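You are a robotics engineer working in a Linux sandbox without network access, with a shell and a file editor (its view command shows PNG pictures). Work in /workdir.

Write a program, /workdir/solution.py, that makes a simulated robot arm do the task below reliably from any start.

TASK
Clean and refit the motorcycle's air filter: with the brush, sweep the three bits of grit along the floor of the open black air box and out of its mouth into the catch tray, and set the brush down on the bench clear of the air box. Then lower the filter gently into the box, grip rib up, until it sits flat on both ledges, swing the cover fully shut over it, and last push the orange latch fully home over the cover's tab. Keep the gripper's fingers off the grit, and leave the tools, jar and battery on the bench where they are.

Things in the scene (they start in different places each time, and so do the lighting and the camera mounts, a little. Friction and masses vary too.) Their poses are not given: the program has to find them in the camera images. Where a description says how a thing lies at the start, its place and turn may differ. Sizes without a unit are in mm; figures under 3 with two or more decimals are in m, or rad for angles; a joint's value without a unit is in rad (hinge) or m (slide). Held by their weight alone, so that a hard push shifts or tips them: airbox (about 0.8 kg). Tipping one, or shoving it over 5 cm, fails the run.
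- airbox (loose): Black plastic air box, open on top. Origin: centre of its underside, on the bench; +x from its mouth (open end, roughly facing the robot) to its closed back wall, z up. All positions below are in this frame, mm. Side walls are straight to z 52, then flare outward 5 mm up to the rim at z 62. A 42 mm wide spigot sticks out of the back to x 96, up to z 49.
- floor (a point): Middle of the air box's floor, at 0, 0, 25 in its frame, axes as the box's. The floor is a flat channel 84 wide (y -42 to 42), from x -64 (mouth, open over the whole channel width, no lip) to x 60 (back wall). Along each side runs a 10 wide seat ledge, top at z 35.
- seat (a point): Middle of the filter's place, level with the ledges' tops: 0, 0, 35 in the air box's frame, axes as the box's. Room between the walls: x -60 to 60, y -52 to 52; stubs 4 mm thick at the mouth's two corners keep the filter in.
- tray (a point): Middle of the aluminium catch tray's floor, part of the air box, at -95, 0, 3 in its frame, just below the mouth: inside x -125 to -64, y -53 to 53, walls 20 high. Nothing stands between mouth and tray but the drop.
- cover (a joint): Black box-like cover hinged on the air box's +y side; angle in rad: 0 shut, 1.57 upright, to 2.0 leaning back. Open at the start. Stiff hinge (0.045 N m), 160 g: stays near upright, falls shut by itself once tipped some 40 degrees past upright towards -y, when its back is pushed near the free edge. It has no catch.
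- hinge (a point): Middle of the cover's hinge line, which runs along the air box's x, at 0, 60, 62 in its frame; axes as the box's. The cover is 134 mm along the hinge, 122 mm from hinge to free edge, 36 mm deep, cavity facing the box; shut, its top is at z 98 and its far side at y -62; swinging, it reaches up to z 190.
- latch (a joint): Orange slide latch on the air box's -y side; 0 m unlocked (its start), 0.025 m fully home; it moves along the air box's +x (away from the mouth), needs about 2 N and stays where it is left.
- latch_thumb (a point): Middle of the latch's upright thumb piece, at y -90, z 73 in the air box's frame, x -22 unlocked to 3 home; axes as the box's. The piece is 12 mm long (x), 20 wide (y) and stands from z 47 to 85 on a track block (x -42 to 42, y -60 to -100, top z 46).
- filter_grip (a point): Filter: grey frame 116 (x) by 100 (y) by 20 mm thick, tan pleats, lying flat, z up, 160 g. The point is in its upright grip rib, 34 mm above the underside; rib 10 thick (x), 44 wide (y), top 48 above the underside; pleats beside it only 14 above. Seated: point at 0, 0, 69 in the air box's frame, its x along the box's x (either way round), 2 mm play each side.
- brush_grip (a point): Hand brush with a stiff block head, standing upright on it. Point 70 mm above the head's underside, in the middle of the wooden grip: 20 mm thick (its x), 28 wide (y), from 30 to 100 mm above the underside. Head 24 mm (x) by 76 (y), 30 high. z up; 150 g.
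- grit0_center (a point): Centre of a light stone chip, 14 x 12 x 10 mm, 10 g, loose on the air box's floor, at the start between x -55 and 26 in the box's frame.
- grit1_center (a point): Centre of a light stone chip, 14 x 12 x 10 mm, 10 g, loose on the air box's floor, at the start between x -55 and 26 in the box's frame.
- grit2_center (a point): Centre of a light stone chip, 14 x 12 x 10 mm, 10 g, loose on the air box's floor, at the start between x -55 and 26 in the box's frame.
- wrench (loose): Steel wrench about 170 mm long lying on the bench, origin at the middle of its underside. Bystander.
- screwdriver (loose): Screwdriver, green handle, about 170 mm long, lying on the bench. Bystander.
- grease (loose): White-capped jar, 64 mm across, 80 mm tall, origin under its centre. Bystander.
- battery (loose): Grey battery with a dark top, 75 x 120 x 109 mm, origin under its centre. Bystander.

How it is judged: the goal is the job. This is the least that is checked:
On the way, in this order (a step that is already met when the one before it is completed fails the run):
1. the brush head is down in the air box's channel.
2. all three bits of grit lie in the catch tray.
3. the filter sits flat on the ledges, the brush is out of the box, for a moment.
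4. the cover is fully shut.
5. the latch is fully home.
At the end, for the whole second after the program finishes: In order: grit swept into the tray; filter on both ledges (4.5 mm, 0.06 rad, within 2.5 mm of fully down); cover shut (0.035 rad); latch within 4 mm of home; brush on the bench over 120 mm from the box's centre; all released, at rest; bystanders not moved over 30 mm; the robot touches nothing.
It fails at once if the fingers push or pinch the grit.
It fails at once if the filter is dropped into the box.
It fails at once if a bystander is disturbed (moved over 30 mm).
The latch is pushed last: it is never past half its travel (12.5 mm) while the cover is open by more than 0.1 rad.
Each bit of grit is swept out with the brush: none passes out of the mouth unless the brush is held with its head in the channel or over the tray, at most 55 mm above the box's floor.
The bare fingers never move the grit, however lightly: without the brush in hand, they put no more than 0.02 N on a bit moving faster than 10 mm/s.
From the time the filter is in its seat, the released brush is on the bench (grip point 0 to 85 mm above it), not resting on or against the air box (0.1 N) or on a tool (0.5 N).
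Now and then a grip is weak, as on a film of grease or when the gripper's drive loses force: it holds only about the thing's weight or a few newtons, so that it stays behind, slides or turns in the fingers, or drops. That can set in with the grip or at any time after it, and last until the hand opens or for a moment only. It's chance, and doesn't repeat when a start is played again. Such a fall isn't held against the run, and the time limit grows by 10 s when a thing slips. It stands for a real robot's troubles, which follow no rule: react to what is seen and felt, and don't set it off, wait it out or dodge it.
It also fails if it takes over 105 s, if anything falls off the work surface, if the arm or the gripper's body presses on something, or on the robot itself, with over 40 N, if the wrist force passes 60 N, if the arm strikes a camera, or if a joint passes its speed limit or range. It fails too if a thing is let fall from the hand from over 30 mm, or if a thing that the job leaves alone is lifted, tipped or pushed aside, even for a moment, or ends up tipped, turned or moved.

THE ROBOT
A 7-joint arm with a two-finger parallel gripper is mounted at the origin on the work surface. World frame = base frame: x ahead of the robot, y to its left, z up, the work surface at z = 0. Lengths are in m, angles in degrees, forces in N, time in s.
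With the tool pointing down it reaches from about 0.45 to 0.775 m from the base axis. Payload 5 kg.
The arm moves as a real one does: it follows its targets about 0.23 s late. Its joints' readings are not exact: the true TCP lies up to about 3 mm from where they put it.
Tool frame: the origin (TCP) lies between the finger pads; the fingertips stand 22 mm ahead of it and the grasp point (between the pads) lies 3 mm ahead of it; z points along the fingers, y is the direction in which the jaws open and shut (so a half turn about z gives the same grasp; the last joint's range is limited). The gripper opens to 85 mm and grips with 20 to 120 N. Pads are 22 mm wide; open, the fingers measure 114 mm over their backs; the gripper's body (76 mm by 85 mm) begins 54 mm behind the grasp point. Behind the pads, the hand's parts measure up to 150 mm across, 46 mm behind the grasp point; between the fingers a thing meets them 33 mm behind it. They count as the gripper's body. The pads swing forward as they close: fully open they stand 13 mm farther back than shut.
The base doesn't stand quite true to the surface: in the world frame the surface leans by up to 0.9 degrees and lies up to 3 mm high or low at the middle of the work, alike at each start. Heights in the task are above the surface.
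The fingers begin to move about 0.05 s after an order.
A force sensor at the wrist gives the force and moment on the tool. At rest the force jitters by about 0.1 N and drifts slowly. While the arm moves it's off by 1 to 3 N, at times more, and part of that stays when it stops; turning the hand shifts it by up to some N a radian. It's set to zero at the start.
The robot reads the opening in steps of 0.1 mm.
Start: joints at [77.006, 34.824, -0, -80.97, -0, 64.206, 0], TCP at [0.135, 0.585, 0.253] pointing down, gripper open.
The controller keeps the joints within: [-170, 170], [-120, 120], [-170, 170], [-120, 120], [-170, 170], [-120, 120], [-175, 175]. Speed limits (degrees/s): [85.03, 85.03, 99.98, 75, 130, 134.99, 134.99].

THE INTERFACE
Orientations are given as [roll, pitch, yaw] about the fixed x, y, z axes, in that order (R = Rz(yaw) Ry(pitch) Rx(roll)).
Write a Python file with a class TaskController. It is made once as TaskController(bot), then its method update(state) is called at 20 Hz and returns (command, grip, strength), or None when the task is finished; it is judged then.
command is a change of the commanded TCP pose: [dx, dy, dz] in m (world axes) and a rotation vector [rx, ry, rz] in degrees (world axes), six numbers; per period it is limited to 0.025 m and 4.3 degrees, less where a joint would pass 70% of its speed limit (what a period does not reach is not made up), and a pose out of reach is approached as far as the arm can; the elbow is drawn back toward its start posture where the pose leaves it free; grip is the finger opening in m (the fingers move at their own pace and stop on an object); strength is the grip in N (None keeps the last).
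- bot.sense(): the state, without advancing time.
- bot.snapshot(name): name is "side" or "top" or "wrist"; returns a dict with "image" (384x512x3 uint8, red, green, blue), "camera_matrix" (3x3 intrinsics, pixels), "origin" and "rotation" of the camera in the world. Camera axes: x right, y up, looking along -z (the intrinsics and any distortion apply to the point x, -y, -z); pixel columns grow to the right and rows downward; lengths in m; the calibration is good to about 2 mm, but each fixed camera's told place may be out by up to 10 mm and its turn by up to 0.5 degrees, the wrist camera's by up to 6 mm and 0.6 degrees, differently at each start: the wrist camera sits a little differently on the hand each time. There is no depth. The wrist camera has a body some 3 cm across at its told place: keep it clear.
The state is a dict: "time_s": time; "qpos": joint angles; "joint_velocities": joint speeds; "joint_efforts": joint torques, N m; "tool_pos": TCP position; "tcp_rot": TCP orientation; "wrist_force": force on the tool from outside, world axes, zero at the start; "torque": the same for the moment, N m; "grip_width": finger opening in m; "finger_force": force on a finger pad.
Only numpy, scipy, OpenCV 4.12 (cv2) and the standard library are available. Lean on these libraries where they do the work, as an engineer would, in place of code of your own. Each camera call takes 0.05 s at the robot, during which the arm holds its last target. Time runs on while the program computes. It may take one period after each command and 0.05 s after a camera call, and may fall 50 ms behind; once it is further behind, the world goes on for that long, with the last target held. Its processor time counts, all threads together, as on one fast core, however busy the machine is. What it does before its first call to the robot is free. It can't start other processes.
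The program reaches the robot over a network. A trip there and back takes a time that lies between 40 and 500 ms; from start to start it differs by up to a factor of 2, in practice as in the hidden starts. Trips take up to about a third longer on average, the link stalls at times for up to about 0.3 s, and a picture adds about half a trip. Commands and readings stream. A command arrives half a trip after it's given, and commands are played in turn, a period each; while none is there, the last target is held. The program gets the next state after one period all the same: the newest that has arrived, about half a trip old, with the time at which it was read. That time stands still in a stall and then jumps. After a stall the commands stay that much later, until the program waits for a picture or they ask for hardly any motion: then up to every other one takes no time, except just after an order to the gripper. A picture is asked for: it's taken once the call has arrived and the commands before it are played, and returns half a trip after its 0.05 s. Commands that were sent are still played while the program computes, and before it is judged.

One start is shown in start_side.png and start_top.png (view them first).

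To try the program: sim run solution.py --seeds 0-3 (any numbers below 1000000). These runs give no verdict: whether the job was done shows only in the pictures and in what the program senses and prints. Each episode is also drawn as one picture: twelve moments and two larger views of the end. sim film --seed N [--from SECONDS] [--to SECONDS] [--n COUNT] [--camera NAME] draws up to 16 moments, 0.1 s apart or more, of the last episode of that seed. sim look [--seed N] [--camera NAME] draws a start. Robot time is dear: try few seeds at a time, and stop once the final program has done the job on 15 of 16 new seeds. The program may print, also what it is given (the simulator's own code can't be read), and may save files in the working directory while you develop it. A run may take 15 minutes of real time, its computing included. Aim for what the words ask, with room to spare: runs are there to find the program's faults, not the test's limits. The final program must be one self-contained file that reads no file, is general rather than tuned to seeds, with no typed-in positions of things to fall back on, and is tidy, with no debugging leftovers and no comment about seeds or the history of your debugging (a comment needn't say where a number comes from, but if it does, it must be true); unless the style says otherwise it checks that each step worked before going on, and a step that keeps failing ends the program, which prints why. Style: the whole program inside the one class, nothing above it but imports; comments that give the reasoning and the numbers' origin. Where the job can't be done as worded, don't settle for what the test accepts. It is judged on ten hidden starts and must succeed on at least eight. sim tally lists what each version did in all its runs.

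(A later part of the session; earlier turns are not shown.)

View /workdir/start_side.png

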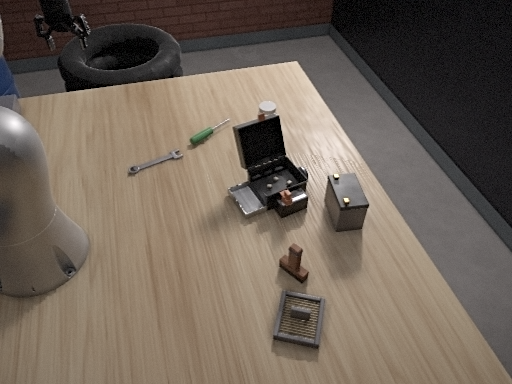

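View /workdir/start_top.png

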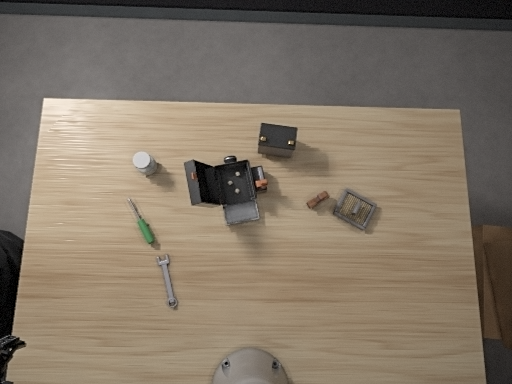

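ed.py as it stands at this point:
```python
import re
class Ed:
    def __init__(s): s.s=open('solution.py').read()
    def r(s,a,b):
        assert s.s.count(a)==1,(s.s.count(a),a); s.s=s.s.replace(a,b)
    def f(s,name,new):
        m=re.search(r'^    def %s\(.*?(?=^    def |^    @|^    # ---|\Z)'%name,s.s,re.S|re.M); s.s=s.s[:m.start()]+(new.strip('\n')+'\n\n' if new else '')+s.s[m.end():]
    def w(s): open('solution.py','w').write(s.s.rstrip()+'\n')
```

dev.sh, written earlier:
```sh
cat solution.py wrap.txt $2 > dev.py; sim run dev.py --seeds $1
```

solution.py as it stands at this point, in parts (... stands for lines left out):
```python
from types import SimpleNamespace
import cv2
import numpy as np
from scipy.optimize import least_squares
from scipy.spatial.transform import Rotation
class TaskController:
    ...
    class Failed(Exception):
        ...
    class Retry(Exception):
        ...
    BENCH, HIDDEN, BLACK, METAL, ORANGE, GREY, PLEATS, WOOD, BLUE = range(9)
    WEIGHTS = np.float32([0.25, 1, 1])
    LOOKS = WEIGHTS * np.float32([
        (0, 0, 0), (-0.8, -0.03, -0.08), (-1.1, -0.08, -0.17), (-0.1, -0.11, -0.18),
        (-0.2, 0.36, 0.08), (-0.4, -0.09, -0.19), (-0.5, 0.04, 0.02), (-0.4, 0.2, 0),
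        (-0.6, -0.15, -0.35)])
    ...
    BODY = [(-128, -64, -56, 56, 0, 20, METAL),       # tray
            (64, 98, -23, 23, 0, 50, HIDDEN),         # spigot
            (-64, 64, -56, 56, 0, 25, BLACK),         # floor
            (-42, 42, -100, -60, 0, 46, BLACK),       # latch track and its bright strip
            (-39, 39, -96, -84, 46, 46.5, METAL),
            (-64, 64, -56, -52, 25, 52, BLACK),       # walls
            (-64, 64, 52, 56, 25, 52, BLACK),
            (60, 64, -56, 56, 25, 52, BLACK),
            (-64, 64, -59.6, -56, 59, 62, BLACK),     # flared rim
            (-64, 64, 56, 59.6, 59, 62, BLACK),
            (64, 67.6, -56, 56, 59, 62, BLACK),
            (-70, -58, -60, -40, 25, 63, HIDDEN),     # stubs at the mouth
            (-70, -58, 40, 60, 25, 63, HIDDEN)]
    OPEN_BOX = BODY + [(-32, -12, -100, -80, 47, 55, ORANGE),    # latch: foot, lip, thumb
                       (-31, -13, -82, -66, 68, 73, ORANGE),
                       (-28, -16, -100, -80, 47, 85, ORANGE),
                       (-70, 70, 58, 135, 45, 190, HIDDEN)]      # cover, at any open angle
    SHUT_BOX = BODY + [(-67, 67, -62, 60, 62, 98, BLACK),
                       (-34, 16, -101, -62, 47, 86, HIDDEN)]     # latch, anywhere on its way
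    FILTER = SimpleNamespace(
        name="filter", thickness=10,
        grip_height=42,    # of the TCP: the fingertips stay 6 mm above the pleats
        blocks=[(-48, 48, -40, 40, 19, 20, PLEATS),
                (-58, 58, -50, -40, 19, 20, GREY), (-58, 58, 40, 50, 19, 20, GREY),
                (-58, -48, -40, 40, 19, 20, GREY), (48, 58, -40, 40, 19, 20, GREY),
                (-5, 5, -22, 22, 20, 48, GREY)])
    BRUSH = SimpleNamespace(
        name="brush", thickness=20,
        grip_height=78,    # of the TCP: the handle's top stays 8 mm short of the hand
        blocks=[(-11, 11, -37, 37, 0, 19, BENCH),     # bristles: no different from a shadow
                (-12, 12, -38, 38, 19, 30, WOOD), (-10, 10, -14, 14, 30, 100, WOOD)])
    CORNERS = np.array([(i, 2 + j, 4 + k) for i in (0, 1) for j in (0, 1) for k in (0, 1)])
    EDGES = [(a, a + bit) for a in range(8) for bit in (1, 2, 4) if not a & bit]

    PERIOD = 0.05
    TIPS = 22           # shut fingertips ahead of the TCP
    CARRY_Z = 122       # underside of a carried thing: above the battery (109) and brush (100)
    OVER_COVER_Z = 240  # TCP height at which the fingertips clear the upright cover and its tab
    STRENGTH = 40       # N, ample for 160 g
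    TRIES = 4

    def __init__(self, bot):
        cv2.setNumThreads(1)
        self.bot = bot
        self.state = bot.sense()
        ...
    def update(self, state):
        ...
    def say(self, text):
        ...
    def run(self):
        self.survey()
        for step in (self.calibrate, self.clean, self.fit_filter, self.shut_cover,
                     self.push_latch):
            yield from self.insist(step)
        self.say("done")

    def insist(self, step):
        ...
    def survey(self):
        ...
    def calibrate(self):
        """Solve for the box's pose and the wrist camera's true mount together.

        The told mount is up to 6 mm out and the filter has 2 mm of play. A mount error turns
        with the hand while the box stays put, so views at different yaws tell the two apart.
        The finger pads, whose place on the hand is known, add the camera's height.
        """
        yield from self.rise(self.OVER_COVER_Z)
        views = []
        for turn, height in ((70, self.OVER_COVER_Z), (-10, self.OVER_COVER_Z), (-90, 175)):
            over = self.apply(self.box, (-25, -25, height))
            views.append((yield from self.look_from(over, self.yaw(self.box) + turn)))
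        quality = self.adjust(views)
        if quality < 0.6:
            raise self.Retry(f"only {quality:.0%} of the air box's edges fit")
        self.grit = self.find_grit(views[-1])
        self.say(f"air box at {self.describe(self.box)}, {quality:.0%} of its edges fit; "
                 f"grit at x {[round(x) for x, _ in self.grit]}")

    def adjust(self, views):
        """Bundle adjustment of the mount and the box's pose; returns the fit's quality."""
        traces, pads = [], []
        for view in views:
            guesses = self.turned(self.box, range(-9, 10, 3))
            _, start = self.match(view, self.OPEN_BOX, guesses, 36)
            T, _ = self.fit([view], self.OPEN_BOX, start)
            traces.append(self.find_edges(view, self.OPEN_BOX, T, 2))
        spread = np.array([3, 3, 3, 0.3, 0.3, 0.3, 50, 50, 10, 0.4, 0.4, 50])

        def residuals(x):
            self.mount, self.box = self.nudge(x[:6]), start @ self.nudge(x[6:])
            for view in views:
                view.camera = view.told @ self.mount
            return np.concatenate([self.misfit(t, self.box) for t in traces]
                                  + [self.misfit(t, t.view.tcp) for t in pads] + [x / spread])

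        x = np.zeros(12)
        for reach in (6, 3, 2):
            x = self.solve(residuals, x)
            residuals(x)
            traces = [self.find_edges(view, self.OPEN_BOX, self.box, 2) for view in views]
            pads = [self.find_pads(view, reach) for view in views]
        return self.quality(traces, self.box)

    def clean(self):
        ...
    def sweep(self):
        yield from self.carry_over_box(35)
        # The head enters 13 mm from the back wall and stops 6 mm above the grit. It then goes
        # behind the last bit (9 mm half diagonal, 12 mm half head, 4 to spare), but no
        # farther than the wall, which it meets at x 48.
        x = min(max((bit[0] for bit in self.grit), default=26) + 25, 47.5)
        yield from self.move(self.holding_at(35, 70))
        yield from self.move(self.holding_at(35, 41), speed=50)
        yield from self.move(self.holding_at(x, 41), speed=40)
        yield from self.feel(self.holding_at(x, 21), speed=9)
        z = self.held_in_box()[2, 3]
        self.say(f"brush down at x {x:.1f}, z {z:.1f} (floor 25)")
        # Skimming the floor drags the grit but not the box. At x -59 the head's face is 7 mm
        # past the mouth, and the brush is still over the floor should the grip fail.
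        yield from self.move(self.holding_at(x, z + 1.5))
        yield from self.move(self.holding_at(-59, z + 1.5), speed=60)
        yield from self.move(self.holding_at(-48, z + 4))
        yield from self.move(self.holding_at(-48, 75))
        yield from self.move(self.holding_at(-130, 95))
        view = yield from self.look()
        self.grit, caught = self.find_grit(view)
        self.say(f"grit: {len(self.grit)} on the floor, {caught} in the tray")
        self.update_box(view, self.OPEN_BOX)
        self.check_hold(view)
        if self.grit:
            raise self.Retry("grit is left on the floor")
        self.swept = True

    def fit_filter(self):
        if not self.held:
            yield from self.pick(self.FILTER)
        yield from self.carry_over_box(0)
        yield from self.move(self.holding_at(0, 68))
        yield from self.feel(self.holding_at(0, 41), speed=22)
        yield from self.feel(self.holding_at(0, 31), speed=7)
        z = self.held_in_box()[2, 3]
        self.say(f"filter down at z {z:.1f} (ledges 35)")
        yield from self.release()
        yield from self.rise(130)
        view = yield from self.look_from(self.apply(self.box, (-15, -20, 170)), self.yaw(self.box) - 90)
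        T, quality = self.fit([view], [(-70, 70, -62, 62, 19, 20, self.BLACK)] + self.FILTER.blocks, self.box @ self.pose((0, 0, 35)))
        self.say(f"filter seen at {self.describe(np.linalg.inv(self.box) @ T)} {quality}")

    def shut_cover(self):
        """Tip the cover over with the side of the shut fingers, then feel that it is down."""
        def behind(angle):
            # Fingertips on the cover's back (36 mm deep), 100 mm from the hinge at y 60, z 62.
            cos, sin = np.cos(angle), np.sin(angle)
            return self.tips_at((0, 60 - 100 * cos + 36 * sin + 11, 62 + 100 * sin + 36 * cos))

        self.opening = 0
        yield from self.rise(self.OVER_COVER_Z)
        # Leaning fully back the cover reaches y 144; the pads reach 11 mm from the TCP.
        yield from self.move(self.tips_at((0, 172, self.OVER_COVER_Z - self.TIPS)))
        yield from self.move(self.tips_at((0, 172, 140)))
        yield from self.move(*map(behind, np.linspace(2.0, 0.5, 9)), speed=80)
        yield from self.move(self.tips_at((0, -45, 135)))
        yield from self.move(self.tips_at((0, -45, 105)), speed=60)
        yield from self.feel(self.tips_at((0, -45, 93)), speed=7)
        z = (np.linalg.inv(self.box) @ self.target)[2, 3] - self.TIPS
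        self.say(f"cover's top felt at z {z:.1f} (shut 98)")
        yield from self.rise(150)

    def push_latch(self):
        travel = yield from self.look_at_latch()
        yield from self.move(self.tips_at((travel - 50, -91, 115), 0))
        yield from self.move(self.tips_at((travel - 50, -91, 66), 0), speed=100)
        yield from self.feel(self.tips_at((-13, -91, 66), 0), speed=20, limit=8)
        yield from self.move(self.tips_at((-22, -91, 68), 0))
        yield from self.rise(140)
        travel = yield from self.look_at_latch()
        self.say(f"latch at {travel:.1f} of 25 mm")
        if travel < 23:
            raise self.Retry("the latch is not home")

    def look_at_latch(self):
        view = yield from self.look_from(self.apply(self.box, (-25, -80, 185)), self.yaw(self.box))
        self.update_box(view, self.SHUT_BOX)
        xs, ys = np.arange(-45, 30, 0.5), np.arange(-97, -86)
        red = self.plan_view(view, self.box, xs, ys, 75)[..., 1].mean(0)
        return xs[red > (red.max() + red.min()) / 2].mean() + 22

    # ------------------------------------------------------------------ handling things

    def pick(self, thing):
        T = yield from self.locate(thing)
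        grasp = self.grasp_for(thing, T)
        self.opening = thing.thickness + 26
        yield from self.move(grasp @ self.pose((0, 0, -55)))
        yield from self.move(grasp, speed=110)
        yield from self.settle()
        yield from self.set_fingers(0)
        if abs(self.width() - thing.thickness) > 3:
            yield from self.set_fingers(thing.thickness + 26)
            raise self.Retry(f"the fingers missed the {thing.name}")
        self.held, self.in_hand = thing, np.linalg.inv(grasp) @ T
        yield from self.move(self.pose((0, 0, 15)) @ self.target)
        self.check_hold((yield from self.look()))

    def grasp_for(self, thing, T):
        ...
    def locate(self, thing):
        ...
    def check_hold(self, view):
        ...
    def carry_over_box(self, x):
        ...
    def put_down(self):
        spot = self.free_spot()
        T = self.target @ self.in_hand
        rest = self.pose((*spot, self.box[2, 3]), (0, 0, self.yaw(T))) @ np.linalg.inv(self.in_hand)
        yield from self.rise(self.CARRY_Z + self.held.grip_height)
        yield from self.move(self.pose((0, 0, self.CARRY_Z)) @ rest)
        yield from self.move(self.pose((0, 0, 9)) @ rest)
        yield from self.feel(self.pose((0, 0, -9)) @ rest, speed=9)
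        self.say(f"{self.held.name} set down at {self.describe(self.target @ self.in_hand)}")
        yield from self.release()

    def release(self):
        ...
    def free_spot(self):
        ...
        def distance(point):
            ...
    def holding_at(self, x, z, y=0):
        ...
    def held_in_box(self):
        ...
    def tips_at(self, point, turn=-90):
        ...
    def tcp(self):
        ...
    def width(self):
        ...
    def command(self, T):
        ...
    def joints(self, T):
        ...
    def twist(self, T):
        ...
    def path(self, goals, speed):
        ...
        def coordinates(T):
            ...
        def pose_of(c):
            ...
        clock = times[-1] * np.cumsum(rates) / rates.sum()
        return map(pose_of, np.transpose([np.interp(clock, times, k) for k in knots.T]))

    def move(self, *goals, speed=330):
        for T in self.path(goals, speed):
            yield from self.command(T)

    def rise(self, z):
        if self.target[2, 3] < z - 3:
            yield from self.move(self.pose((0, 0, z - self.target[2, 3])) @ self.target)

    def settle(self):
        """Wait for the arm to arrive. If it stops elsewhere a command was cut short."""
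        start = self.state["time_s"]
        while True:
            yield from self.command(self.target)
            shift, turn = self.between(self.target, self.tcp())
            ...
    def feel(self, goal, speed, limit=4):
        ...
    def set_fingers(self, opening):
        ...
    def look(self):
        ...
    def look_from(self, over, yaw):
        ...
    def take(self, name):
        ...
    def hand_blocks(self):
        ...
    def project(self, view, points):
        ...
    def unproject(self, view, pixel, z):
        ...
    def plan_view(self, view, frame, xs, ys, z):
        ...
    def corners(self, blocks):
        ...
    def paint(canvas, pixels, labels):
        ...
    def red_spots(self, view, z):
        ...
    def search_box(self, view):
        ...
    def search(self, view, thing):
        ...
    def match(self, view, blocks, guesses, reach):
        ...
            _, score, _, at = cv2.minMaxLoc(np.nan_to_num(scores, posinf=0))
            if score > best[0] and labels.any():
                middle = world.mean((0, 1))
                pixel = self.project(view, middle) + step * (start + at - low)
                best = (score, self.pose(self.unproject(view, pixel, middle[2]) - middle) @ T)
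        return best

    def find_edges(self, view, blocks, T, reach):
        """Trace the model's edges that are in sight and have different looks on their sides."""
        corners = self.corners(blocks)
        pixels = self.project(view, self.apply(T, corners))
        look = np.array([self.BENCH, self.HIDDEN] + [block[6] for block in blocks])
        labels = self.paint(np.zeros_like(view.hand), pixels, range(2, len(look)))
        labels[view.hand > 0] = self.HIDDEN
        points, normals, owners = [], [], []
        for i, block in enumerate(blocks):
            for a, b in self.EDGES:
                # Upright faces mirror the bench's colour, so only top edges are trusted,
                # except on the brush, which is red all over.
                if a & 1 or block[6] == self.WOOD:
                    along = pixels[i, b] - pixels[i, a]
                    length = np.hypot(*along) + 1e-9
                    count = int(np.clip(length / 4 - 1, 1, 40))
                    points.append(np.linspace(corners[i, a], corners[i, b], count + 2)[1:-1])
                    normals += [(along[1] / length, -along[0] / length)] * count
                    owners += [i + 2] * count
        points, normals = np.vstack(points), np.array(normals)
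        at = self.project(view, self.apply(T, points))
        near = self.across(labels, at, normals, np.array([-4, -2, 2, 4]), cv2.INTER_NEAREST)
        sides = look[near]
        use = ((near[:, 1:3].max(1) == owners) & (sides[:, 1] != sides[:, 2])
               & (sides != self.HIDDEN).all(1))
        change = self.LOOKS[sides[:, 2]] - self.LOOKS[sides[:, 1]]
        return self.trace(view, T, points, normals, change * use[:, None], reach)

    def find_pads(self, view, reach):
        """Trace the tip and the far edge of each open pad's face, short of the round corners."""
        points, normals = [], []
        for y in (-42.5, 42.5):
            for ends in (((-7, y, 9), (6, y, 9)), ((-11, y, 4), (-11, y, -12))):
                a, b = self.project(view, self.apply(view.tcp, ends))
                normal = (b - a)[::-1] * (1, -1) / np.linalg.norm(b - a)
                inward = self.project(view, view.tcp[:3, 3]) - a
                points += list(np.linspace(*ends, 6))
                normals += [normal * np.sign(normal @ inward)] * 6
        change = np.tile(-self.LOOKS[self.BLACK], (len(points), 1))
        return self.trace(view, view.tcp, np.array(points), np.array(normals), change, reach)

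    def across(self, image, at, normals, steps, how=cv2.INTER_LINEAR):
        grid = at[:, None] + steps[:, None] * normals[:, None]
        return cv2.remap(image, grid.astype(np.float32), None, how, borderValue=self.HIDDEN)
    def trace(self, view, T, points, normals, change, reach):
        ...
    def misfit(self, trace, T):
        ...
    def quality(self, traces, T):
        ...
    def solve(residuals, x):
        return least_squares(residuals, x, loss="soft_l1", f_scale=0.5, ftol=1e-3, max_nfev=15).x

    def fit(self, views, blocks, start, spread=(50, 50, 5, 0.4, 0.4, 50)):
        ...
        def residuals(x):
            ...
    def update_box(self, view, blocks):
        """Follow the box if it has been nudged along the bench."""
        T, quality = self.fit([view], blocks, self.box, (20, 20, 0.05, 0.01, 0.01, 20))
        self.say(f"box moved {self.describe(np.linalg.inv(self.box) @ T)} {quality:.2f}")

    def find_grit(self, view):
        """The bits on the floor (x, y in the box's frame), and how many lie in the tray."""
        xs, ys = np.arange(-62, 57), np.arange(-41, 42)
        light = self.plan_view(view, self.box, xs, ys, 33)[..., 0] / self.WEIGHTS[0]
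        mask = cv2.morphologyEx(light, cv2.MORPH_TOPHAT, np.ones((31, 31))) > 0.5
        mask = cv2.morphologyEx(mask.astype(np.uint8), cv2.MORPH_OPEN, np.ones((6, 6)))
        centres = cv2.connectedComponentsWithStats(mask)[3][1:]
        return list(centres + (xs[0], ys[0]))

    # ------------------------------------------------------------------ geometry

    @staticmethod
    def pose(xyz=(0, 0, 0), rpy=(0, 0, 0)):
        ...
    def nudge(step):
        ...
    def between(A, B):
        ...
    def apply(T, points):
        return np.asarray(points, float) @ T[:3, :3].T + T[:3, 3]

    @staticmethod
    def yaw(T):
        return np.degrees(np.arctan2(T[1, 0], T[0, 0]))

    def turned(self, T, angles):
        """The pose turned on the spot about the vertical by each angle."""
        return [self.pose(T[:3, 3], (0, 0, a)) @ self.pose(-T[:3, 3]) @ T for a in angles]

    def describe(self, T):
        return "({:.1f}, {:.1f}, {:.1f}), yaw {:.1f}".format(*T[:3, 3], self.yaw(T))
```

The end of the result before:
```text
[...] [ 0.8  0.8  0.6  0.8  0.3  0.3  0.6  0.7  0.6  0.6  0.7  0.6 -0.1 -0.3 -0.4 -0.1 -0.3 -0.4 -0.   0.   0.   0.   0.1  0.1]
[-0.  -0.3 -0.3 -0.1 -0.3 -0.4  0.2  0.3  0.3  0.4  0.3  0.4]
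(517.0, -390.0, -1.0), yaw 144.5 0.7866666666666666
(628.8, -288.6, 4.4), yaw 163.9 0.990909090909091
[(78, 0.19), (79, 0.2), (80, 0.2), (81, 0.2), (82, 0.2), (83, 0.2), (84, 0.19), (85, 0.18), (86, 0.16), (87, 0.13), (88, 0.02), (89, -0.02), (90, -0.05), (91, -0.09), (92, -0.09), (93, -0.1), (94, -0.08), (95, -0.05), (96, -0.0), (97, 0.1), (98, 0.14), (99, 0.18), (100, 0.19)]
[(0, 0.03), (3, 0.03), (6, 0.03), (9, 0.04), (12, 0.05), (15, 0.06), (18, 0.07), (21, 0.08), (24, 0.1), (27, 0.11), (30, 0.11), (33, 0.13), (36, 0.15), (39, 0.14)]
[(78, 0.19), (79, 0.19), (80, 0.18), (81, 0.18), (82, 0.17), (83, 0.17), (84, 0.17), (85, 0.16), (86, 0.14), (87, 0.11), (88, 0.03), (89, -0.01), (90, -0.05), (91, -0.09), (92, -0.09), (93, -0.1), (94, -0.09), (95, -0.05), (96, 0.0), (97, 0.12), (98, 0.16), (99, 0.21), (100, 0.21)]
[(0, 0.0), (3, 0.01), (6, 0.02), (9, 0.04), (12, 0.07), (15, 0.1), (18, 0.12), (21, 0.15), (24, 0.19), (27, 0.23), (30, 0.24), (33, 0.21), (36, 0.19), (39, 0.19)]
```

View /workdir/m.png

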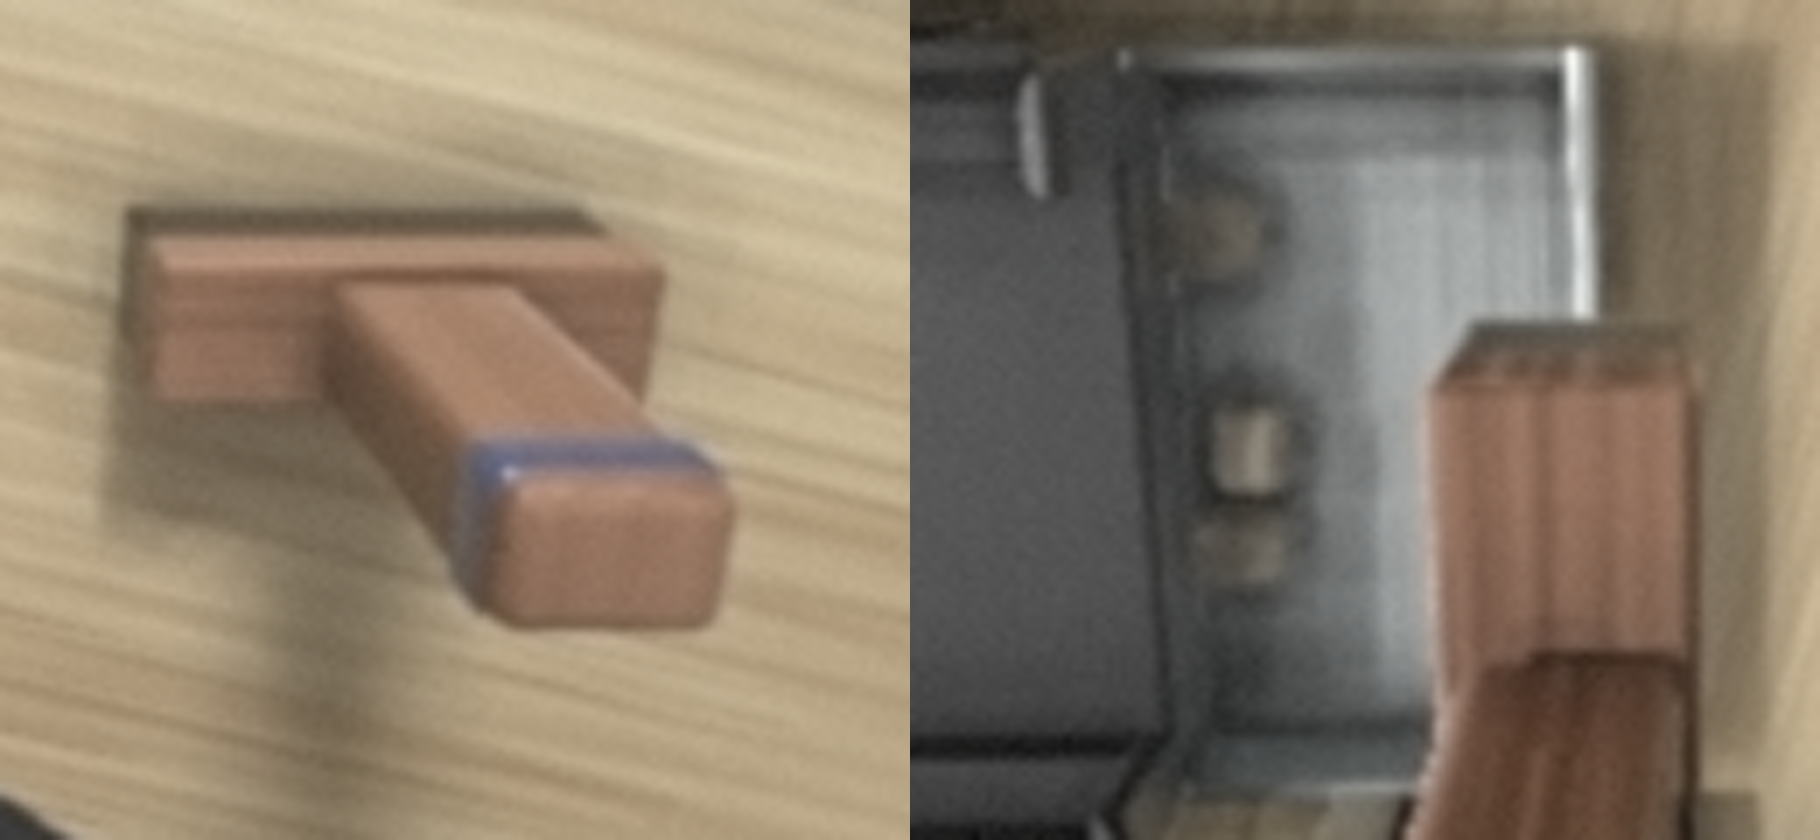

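```bash
cd /workdir; python3 - <<'E'
from ed import *
e=Ed()
e.r("""[(-11, 11, -37, 37, 0, 19, BENCH),     # bristles: no different from a shadow
                (-12, 12, -38, 38, 19, 30, WOOD), (-10, 10, -14, 14, 30, 100, WOOD)])""",
"""[(-12, 12, -38, 38, 21, 30, WOOD),     # head, less the shadow-coloured bristles
                (-10, 10, -14, 14, 30, 88, WOOD), (-10, 10, -14, 14, 88, 96, BLUE),
                (-9.7, 9.7, -13.7, 13.7, 96, 100, WOOD)])""")
e.r("STRENGTH = 40       # N, ample for 160 g","STRENGTH = 25       # N: ample for 160 g, yet a jammed thing slides before much is bent")
e.f('find_edges','''
    def find_edges(self, view, blocks, T, reach):
        """Trace the model's edges that are in sight and have different looks on their sides."""
        corners = self.corners(blocks)
        pixels = self.project(view, self.apply(T, corners))
        first = len(self.LOOKS)    # lower labels are plain looks, the rest number the blocks
        look = np.r_[:first, [block[6] for block in blocks]]
        labels = np.zeros_like(view.hand)
        if blocks in (self.BRUSH.blocks, self.FILTER.blocks):
            self.paint_box(labels, view)
        self.paint(labels, pixels, range(first, len(look)))
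        # The handle stands proud of the pads that hold it; all else is behind the hand.
        proud = labels > first if self.held and blocks is self.BRUSH.blocks else np.False_
        labels[(view.hand > 0) & ~proud] = self.HIDDEN
        points, normals, owners = [], [], []
        for i, block in enumerate(blocks):
            for a, b in self.EDGES:
                # Upright faces mirror the bench's colour, so only top edges are trusted,
                # except on the strongly coloured brush.
                if a & 1 or block[6] in (self.WOOD, self.BLUE):
                    along = pixels[i, b] - pixels[i, a]
                    length = np.hypot(*along) + 1e-9
                    count = int(np.clip(length / 4 - 1, 1, 40))
                    points.append(np.linspace(corners[i, a], corners[i, b], count + 2)[1:-1])
                    normals += [(along[1] / length, -along[0] / length)] * count
                    owners += [first + i] * count
        points, normals = np.vstack(points), np.array(normals)
        at = self.project(view, self.apply(T, points))
        near = self.across(labels, at, normals, np.array([-4, -2, 2, 4]), cv2.INTER_NEAREST)
        sides = look[near]
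        use = ((near[:, 1:3].max(1) == owners) & (sides[:, 1] != sides[:, 2])
               & (sides != self.HIDDEN).all(1))
        change = self.LOOKS[sides[:, 2]] - self.LOOKS[sides[:, 1]]
        return self.trace(view, T, points, normals, change * use[:, None], reach)

    def paint_box(self, canvas, view):
        pixels = self.project(view, self.apply(self.box, self.corners(self.OPEN_BOX)))
        return self.paint(canvas, pixels, [block[6] for block in self.OPEN_BOX])
''')
e.f('fit','''
    def fit(self, views, blocks, start, spread=(50, 50, 3, 0.3, 0.3, 50), pivot=0):
        """Refine a pose on the edges; returns it with its quality.

        `spread` is the change in each of the six coordinates (the thing's own axes, about a
        point `pivot` up) that costs as much as one edge point a pixel out. The default suits
        a thing that stands on the bench.
        """
        before, after = start @ self.pose((0, 0, pivot)), self.pose((0, 0, -pivot))

        def residuals(x):
            moved = before @ self.nudge(x) @ after
            return np.concatenate([self.misfit(t, moved) for t in traces] + [x / spread])

        x, T = np.zeros(6), start
        for reach in (5, 3, 2):
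            traces = [self.find_edges(view, blocks, T, reach) for view in views]
            x = self.solve(residuals, x)
            T = before @ self.nudge(x) @ after
        return T, self.quality(traces, T)
''')
e.r('''        return least_squares(residuals, x, loss="soft_l1", f_scale=0.5, ftol=1e-3, max_nfev=15).x''',
'''        """Least squares that forgives stray edges; the last len(x) residuals are the priors."""
        def softened(x):
            r = residuals(x)
            r[:-len(x)] /= (1 + 4 * r[:-len(x)] ** 2) ** 0.25
            return r

        return least_squares(softened, x, ftol=1e-3, max_nfev=15).x''')
e.f('check_hold','''
    def measure_hold(self, view):
        """The held thing's pose in the tool frame, with the fit's quality.

        Between flat pads it can only slide out and turn about the line of the jaws.
        """
        thing, T = self.held, view.tcp @ self.in_hand
        up = self.pose((0, 0, thing.grip_height))
        spread = (0.3, 0.3, 3, 1, 0.1, 0.3)
        best = self.fit([view], thing.blocks, T, spread, thing.grip_height)
        return np.linalg.inv(view.tcp) @ best[0], best[1]

    def check_hold(self, view):
        H, quality = self.measure_hold(view)
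        d = np.linalg.inv(self.in_hand) @ H
        self.say(f"hold {d[:3,3].round(1)} {Rotation.from_matrix(d[:3,:3]).as_rotvec(degrees=True).round(1)} {quality:.2f} w {self.width():.1f} f {self.state['finger_force']:.1f}")
        if self.held is self.BRUSH: self.in_hand = self.in_hand @ self.pose((0,0,d[2,3]))
''')
e.r('''self.feel(self.holding_at(x, 21), speed=9)''','''self.lower(self.holding_at(x, 25))''')
e.r('''        self.grit, caught = self.find_grit(view)
''','''        self.grit, caught = self.find_grit(view), self.count_caught(view)
''')
e.r('''        yield from self.feel(self.holding_at(0, 41), speed=22)
        yield from self.feel(self.holding_at(0, 31), speed=7)
''','''        yield from self.lower(self.holding_at(0, 35))
''')
e.r("[(-70, 70, -62, 62, 19, 20, self.BLACK)] + ","")
e.r('''self.feel(self.pose((0, 0, -9)) @ rest, speed=9)''','''self.lower(rest)''')
e.f('shut_cover','''
    def shut_cover(self):
        """Tip the cover over with the side of the shut fingers, and follow it down."""
        def behind(angle):
            # The cover's back is 36 mm from its hinge (y 60, z 62) and 122 mm long. The pad
            # (11 mm to its side) rides the same arc 18 mm below the free edge: were it to
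            # rub, its friction would drag the box.
            cos, sin = np.cos(angle), np.sin(angle)
            along = 122 if cos < 0 else 104
            return self.tips_at((0, 60 - along * cos + 36 * sin + 11, 62 + 104 * sin + 36 * cos))

        self.opening = 0
        arc = [behind(angle) for angle in np.linspace(2.2, 0.3, 11)]
        yield from self.rise(self.OVER_COVER_Z)
        yield from self.move(self.at_height(arc[0], self.OVER_COVER_Z))
        yield from self.move(arc[0])
        yield from self.move(*arc[1:], speed=90)
        view = yield from self.look_at_latch()
        lid = self.box @ self.pose((0, 60, 62))
        T, quality = self.fit([view], self.COVER, lid, (0.2, 0.2, 0.05, 20, 0.02, 0.1))
        angle = -self.between(np.eye(4), np.linalg.inv(lid) @ T)[1][0]
        self.say(f"cover open by {angle:.1f} degrees, {quality:.0%} of its edges fit")
''')
e.r('''    FILTER = Simple''','''    COVER = [(-67, 67, -122, 0, 35, 36, BLACK)]                  # its top, from the hinge
    FILTER = Simple''')
e.f('push_latch','''
    def push_latch(self):
        """Push the thumb piece with the side of the shut fingers, 11 mm from the TCP.

        Its back travels from x -28 to -3; the push goes 1 mm beyond, to be sure of the stop.
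        """
        yield from self.move(self.tips_at((-48, -91, 115), 0))
        yield from self.move(self.tips_at((-48, -91, 66), 0), speed=100)
        yield from self.settle()
        yield from self.feel((self.tips_at((-20, -91, 66), 0), 25),
                             (self.tips_at((-13, -91, 66), 0), 8), limit=7)
        yield from self.move(self.tips_at((-22, -91, 68), 0))
        yield from self.rise(140)
        view = yield from self.look_at_latch()
        xs, ys = np.arange(-45, 30, 0.5), np.arange(-97, -86)
        red = self.plan_view(view, self.box, xs, ys, 75)[..., 1].mean(0)
        travel = xs[red >= (red.max() + red.min()) / 2].mean() + 22
        self.say(f"latch at {travel:.1f} of 25 mm")
        if travel < 23:
            raise self.Retry("the latch is not home")
''')
e.f('look_at_latch','''
    def look_at_latch(self):
        over = self.apply(self.box, (-25, -70, 185))
        view = yield from self.look_from(over, self.yaw(self.box))
        self.update_box(view, self.SHUT_BOX)
        return view
''')
e.f('rise','''
    def rise(self, z):
        if self.target[2, 3] < z - 3:
            yield from self.move(self.at_height(self.target, z))
''')
e.r("    def turned(",'''    def at_height(self, T, z):
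        return self.pose((0, 0, z - T[2, 3])) @ T

    def turned(''')
e.f('feel','''
    def lower(self, rest):
        """Lower the held thing until it is felt to land, which is expected at TCP pose `rest`.

        The arm was measured at some 20 N/mm and takes about 0.35 s to answer a touch, so it
        covers the 4 mm either side of the expected height at 3 mm/s: a landing of 20 N.
        """
        yield from self.settle()
        return (yield from self.feel((self.pose((0, 0, 4)) @ rest, 20),
                                     (self.pose((0, 0, -4)) @ rest, 3), limit=2.5))

    def feel(self, *legs, limit):
        """Follow (goal, speed) legs along one line, from rest; stop where the resistance passes
        `limit`, and tell whether it did."""
        goal = legs[-1][0]
        way = goal[:3, 3] - self.target[:3, 3]
        way /= np.linalg.norm(way)
        free = np.array(self.state["wrist_force"])
        for end, speed in legs:
            # The arm lags its target: the pause after each leg lets it catch up.
            for T in [*self.path([end], speed)] + [end] * 6:
                read_at = self.state["time_s"]
                yield from self.command(T)
                while self.state["time_s"] == read_at:    # the link has stalled: no feeling
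                    yield from self.command(T)
                if (free - self.state["wrist_force"]) @ way > limit:
                    ahead = (T[:3, 3] - self.tcp()[:3, 3]) @ way
                    yield from self.command(self.pose(-ahead * way) @ T)
                    return True
        return False
''')
e.r('''        for turn, height in ((70, self.OVER_COVER_Z), (-10, self.OVER_COVER_Z), (-90, 175)):
            over = self.apply(self.box, (-25, -25, height))
''','''        for turn, point in ((70, (-70, 0, self.OVER_COVER_Z)), (-10, (-25, -70, self.OVER_COVER_Z)),
                            (-90, (-10, -25, 175))):
            over = self.apply(self.box, point)
''')
e.r('''{quality:.2f}")

    def find_grit''','''{quality:.2f}")
        shift, turn = self.between(self.box, T)
        if quality > 0.5 and (np.linalg.norm(shift) > 1.5 or abs(turn[2]) > 1):
            self.box = T

    def count_caught(self, view):
        xs, ys = np.arange(-122, -65), np.arange(-50, 51)
        looks = self.plan_view(view, self.box, xs, ys, 11)
        tan = looks[..., 1] + looks[..., 2]
        mask = (tan > np.percentile(tan, 30) + 0.08) & (looks[..., 1] < 0.03)
        mask = cv2.morphologyEx(mask.astype(np.uint8), cv2.MORPH_OPEN, np.ones((7, 7)))
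        return cv2.connectedComponentsWithStats(mask)[2][1:, 4]

    def find_grit''')
e.w()
E
sh dev.sh 2-5
```

```text
seed 2: ran (71.89 s, 0.91 s of it while the program computed)
  peaks (forces smoothed over 0.04 s; joint_speed as a share of its limit): {'wrist_N': 34.12, 'joint_speed': 0.57}
  printed:
    [  8.2 s] air box at (613.5, 11.1, 1.5), yaw -14.3, 84% of its edges fit; grit at x [-16, 30, -38]
    [ 11.0 s] brush at (419.9, -389.1, 5.9), yaw 21.0, 84% of its edges fit
    [ 14.3 s] hold [ 0.2 -0.4 -3.7] [-0.3 -0.   0.1] 0.81 w 19.8 f 26.3
    [ 17.5 s] hold [-0.2 -0.8 -0.1] [-0.6  0.   0. ] 0.86 w 19.8 f 26.2
    [ 20.8 s] brush down at x 47.5, z 33.9 (floor 25)
    [ 24.6 s] grit: 4 on the floor, [] in the tray
    [ 24.6 s] box moved (-0.0, -0.6, -0.0), yaw 0.2 0.70
    [ 24.6 s] hold [ 0.2 -0.7 -0.1] [-0.5 -0.   0.1] 0.84 w 19.8 f 26.2
    [ 24.6 s] clean: grit is left on the floor
    [ 27.1 s] hold [-0.1 -1.   0. ] [-0.7  0.   0. ] 0.82 w 19.8 f 26.2
    [ 32.3 s] brush down at x 43.4, z 24.7 (floor 25)
    [ 36.1 s] grit: 0 on the floor, [539] in the tray
    [ 36.1 s] box moved (-0.0, -0.6, -0.0), yaw 0.2 0.71
    [ 36.1 s] hold [ 0.2 -3.2 -1. ] [-2.3 -0.   0.1] 0.81 w 19.8 f 25.9
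    [ 42.0 s] brush set down at (465.0, -160.0, -0.5), yaw -14.3
    [ 44.4 s] filter at (553.7, -303.4, 2.3), yaw 38.0, 86% of its edges fit
    [ 47.8 s] hold [0.4 1.  0.7] [ 0.9 -0.   0.3] 0.53 w 9.6 f 26.9
    [ 50.7 s] hold [ 0.3 -1.2  1.2] [-1.  -0.   0.4] 0.60 w 9.6 f 26.9
    [ 55.7 s] filter down at z 34.1 (ledges 35)
    [ 57.5 s] filter seen at (-0.3, -1.0, 35.5), yaw 0.5 0.8762376237623762
    [ 63.8 s] box moved (-0.0, -1.6, -0.0), yaw 0.0 0.91
    [ 63.8 s] cover open by -0.5 degrees, 66% of its edges fit
    [ 70.2 s] box moved (0.1, 0.2, -0.0), yaw 0.3 0.90
    [ 70.2 s] latch at 25.5 of 25 mm
    [ 70.2 s] done
    log 2576
seed 3: ran (63.32 s, 0.89 s of it while the program computed)
  peaks (forces smoothed over 0.04 s; joint_speed as a share of its limit): {'wrist_N': 16.29, 'joint_speed': 0.6}
  printed:
    [  8.6 s] air box at (644.2, -38.0, 2.5), yaw 2.6, 81% of its edges fit; grit at x [-13, -44, 11]
    [ 11.4 s] brush at (535.1, -159.3, 0.7), yaw 94.2, 70% of its edges fit
    [ 16.8 s] hold [-0.3  2.4  0.2] [1.8 0.  0.1] 0.76 w 19.6 f 28.8
    [ 20.0 s] hold [-0.  -0.5  1.5] [-0.2  0.   0. ] 0.88 w 19.6 f 28.8
    [ 24.4 s] brush down at x 36.0, z 25.9 (floor 25)
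    [ 28.1 s] grit: 0 on the floor, [131 348] in the tray
    [ 28.1 s] box moved (-0.3, -0.5, -0.0), yaw 0.1 0.70
    [ 28.1 s] hold [-0.2  2.2 -0.9] [1.6 0.  0.1] 0.86 w 19.6 f 28.8
    [ 33.0 s] brush set down at (605.0, -270.0, 4.2), yaw -177.4
    [ 35.5 s] filter at (437.1, -267.4, 1.2), yaw 59.8, 99% of its edges fit
    [ 39.1 s] hold [-0.   0.5  0.4] [ 0.3 -0.   0.5] 0.76 w 9.6 f 27.0
    [ 42.1 s] hold [ 0.  -0.3  1. ] [-0.2 -0.   0.3] 0.75 w 9.6 f 26.9
    [ 46.9 s] filter down at z 35.2 (ledges 35)
    [ 48.7 s] filter seen at (-0.4, -0.3, 35.8), yaw 0.2 0.9432989690721649
    [ 55.1 s] box moved (-0.1, -1.3, -0.0), yaw 0.1 0.90
    [ 55.1 s] cover open by -1.2 degrees, 75% of its edges fit
    [ 61.6 s] box moved (0.0, -1.0, -0.0), yaw 0.5 0.85
    [ 61.6 s] latch at 25.2 of 25 mm
    [ 61.6 s] done
    log 3415
seed 4: ran (60.33 s, 0.89 s of it while the program computed)
  peaks (forces smoothed over 0.04 s; joint_speed as a share of its limit): {'wrist_N': 18.24, 'joint_speed': 0.6}
  printed:
    [  7.8 s] air box at (552.5, 118.0, -0.7), yaw -14.6, 85% of its edges fit; grit at x [-38, -11, 26]
    [ 10.7 s] brush at (596.9, -378.7, -0.1), yaw 106.9, 81% of its edges fit
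    [ 13.8 s] hold [-0.4  2.2  2.3] [1.6 0.  0.2] 0.78 w 19.8 f 28.3
    [ 17.1 s] hold [ 0.4 -0.4  1.4] [-0.3 -0.  -0.1] 0.85 w 19.8 f 28.3
    [ 22.1 s] brush down at x 47.5, z 24.9 (floor 25)
    [ 25.9 s] grit: 0 on the floor, [433] in the tray
    [ 25.9 s] box moved (0.2, -0.3, -0.0), yaw 0.0 0.71
    [ 25.9 s] hold [-0.2  2.2 -1. ] [1.6 0.  0.1] 0.89 w 19.8 f 25.4
    [ 31.3 s] brush set down at (475.0, -70.0, -1.9), yaw 165.4
    [ 33.6 s] filter at (584.7, -213.7, 2.7), yaw 110.3, 87% of its edges fit
    [ 36.8 s] hold [-0.1 -1.4 -0.9] [-1.4  0.   0.1] 0.54 w 9.6 f 26.7
    [ 39.7 s] hold [-0.4  1.1 -0.2] [0.9 0.  0.3] 0.71 w 9.6 f 26.7
    [ 44.4 s] filter down at z 35.7 (ledges 35)
    [ 46.2 s] filter seen at (-0.4, 0.0, 36.3), yaw 0.4 0.8556149732620321
    [ 52.5 s] box moved (-0.3, -1.4, -0.0), yaw 0.4 0.91
    [ 52.5 s] cover open by -1.2 degrees, 68% of its edges fit
    [ 58.8 s] box moved (-0.2, -1.2, -0.0), yaw 0.7 0.92
    [ 58.8 s] latch at 25.2 of 25 mm
    [ 58.8 s] done
    log 2609
seed 5: ran (57.6 s, 0.9 s of it while the program computed)
  peaks (forces smoothed over 0.04 s; joint_speed as a share of its limit): {'wrist_N': 26.17, 'joint_speed': 0.56}
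  printed:
    [  7.6 s] air box at (570.4, 172.0, -0.6), yaw -7.6, 83% of its edges fit; grit at x [-44, -18, 12]
    [  9.8 s] brush at (514.3, -130.9, -0.0), yaw 6.1, 64% of its edges fit
    [ 12.9 s] hold [ 0.5 -3.   0.4] [-2.2 -0.   0.2] 0.79 w 19.8 f 27.3
    [ 15.7 s] hold [ 0.6 -0.2  1.1] [-0.1 -0.1  0.2] 0.82 w 19.8 f 27.3
    [ 19.9 s] brush down at x 36.5, z 26.2 (floor 25)
    [ 23.5 s] grit: 0 on the floor, [189 340] in the tray
    [ 23.5 s] box moved (0.2, -0.4, -0.0), yaw 0.1 0.69
    [ 23.5 s] hold [0.3 2.5 1.1] [ 1.6 -0.   0.1] 0.86 w 19.6 f 28.6
    [ 27.9 s] brush set down at (480.0, -10.0, 1.2), yaw -7.6
    [ 30.4 s] filter at (548.4, -332.0, 3.2), yaw -41.4, 90% of its edges fit
    [ 33.6 s] hold [-0.   0.5 -0.6] [ 0.4 -0.   0.2] 0.63 w 9.6 f 25.6
    [ 37.0 s] hold [ 0.9 -1.4  1.6] [-1.4 -0.1  0.3] 0.55 w 9.6 f 25.6
    [ 41.6 s] filter down at z 34.8 (ledges 35)
    [ 43.3 s] filter seen at (0.3, -0.4, 35.2), yaw 0.7 0.915
    [ 49.5 s] box moved (0.3, -1.0, -0.0), yaw 0.1 0.96
    [ 49.5 s] cover open by -1.4 degrees, 68% of its edges fit
    [ 55.9 s] box moved (0.3, -0.7, -0.0), yaw 0.4 0.92
    [ 55.9 s] latch at 26.0 of 25 mm
    [ 55.9 s] done
    log 5706
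seed 2 drawn, picture: /workdir/pics/film_7_2.png
seed 3 drawn, picture: /workdir/pics/film_7_3.png
seed 4 drawn, picture: /workdir/pics/film_7_4.png
seed 5 drawn, picture: /workdir/pics/film_7_5.png
4 run
```

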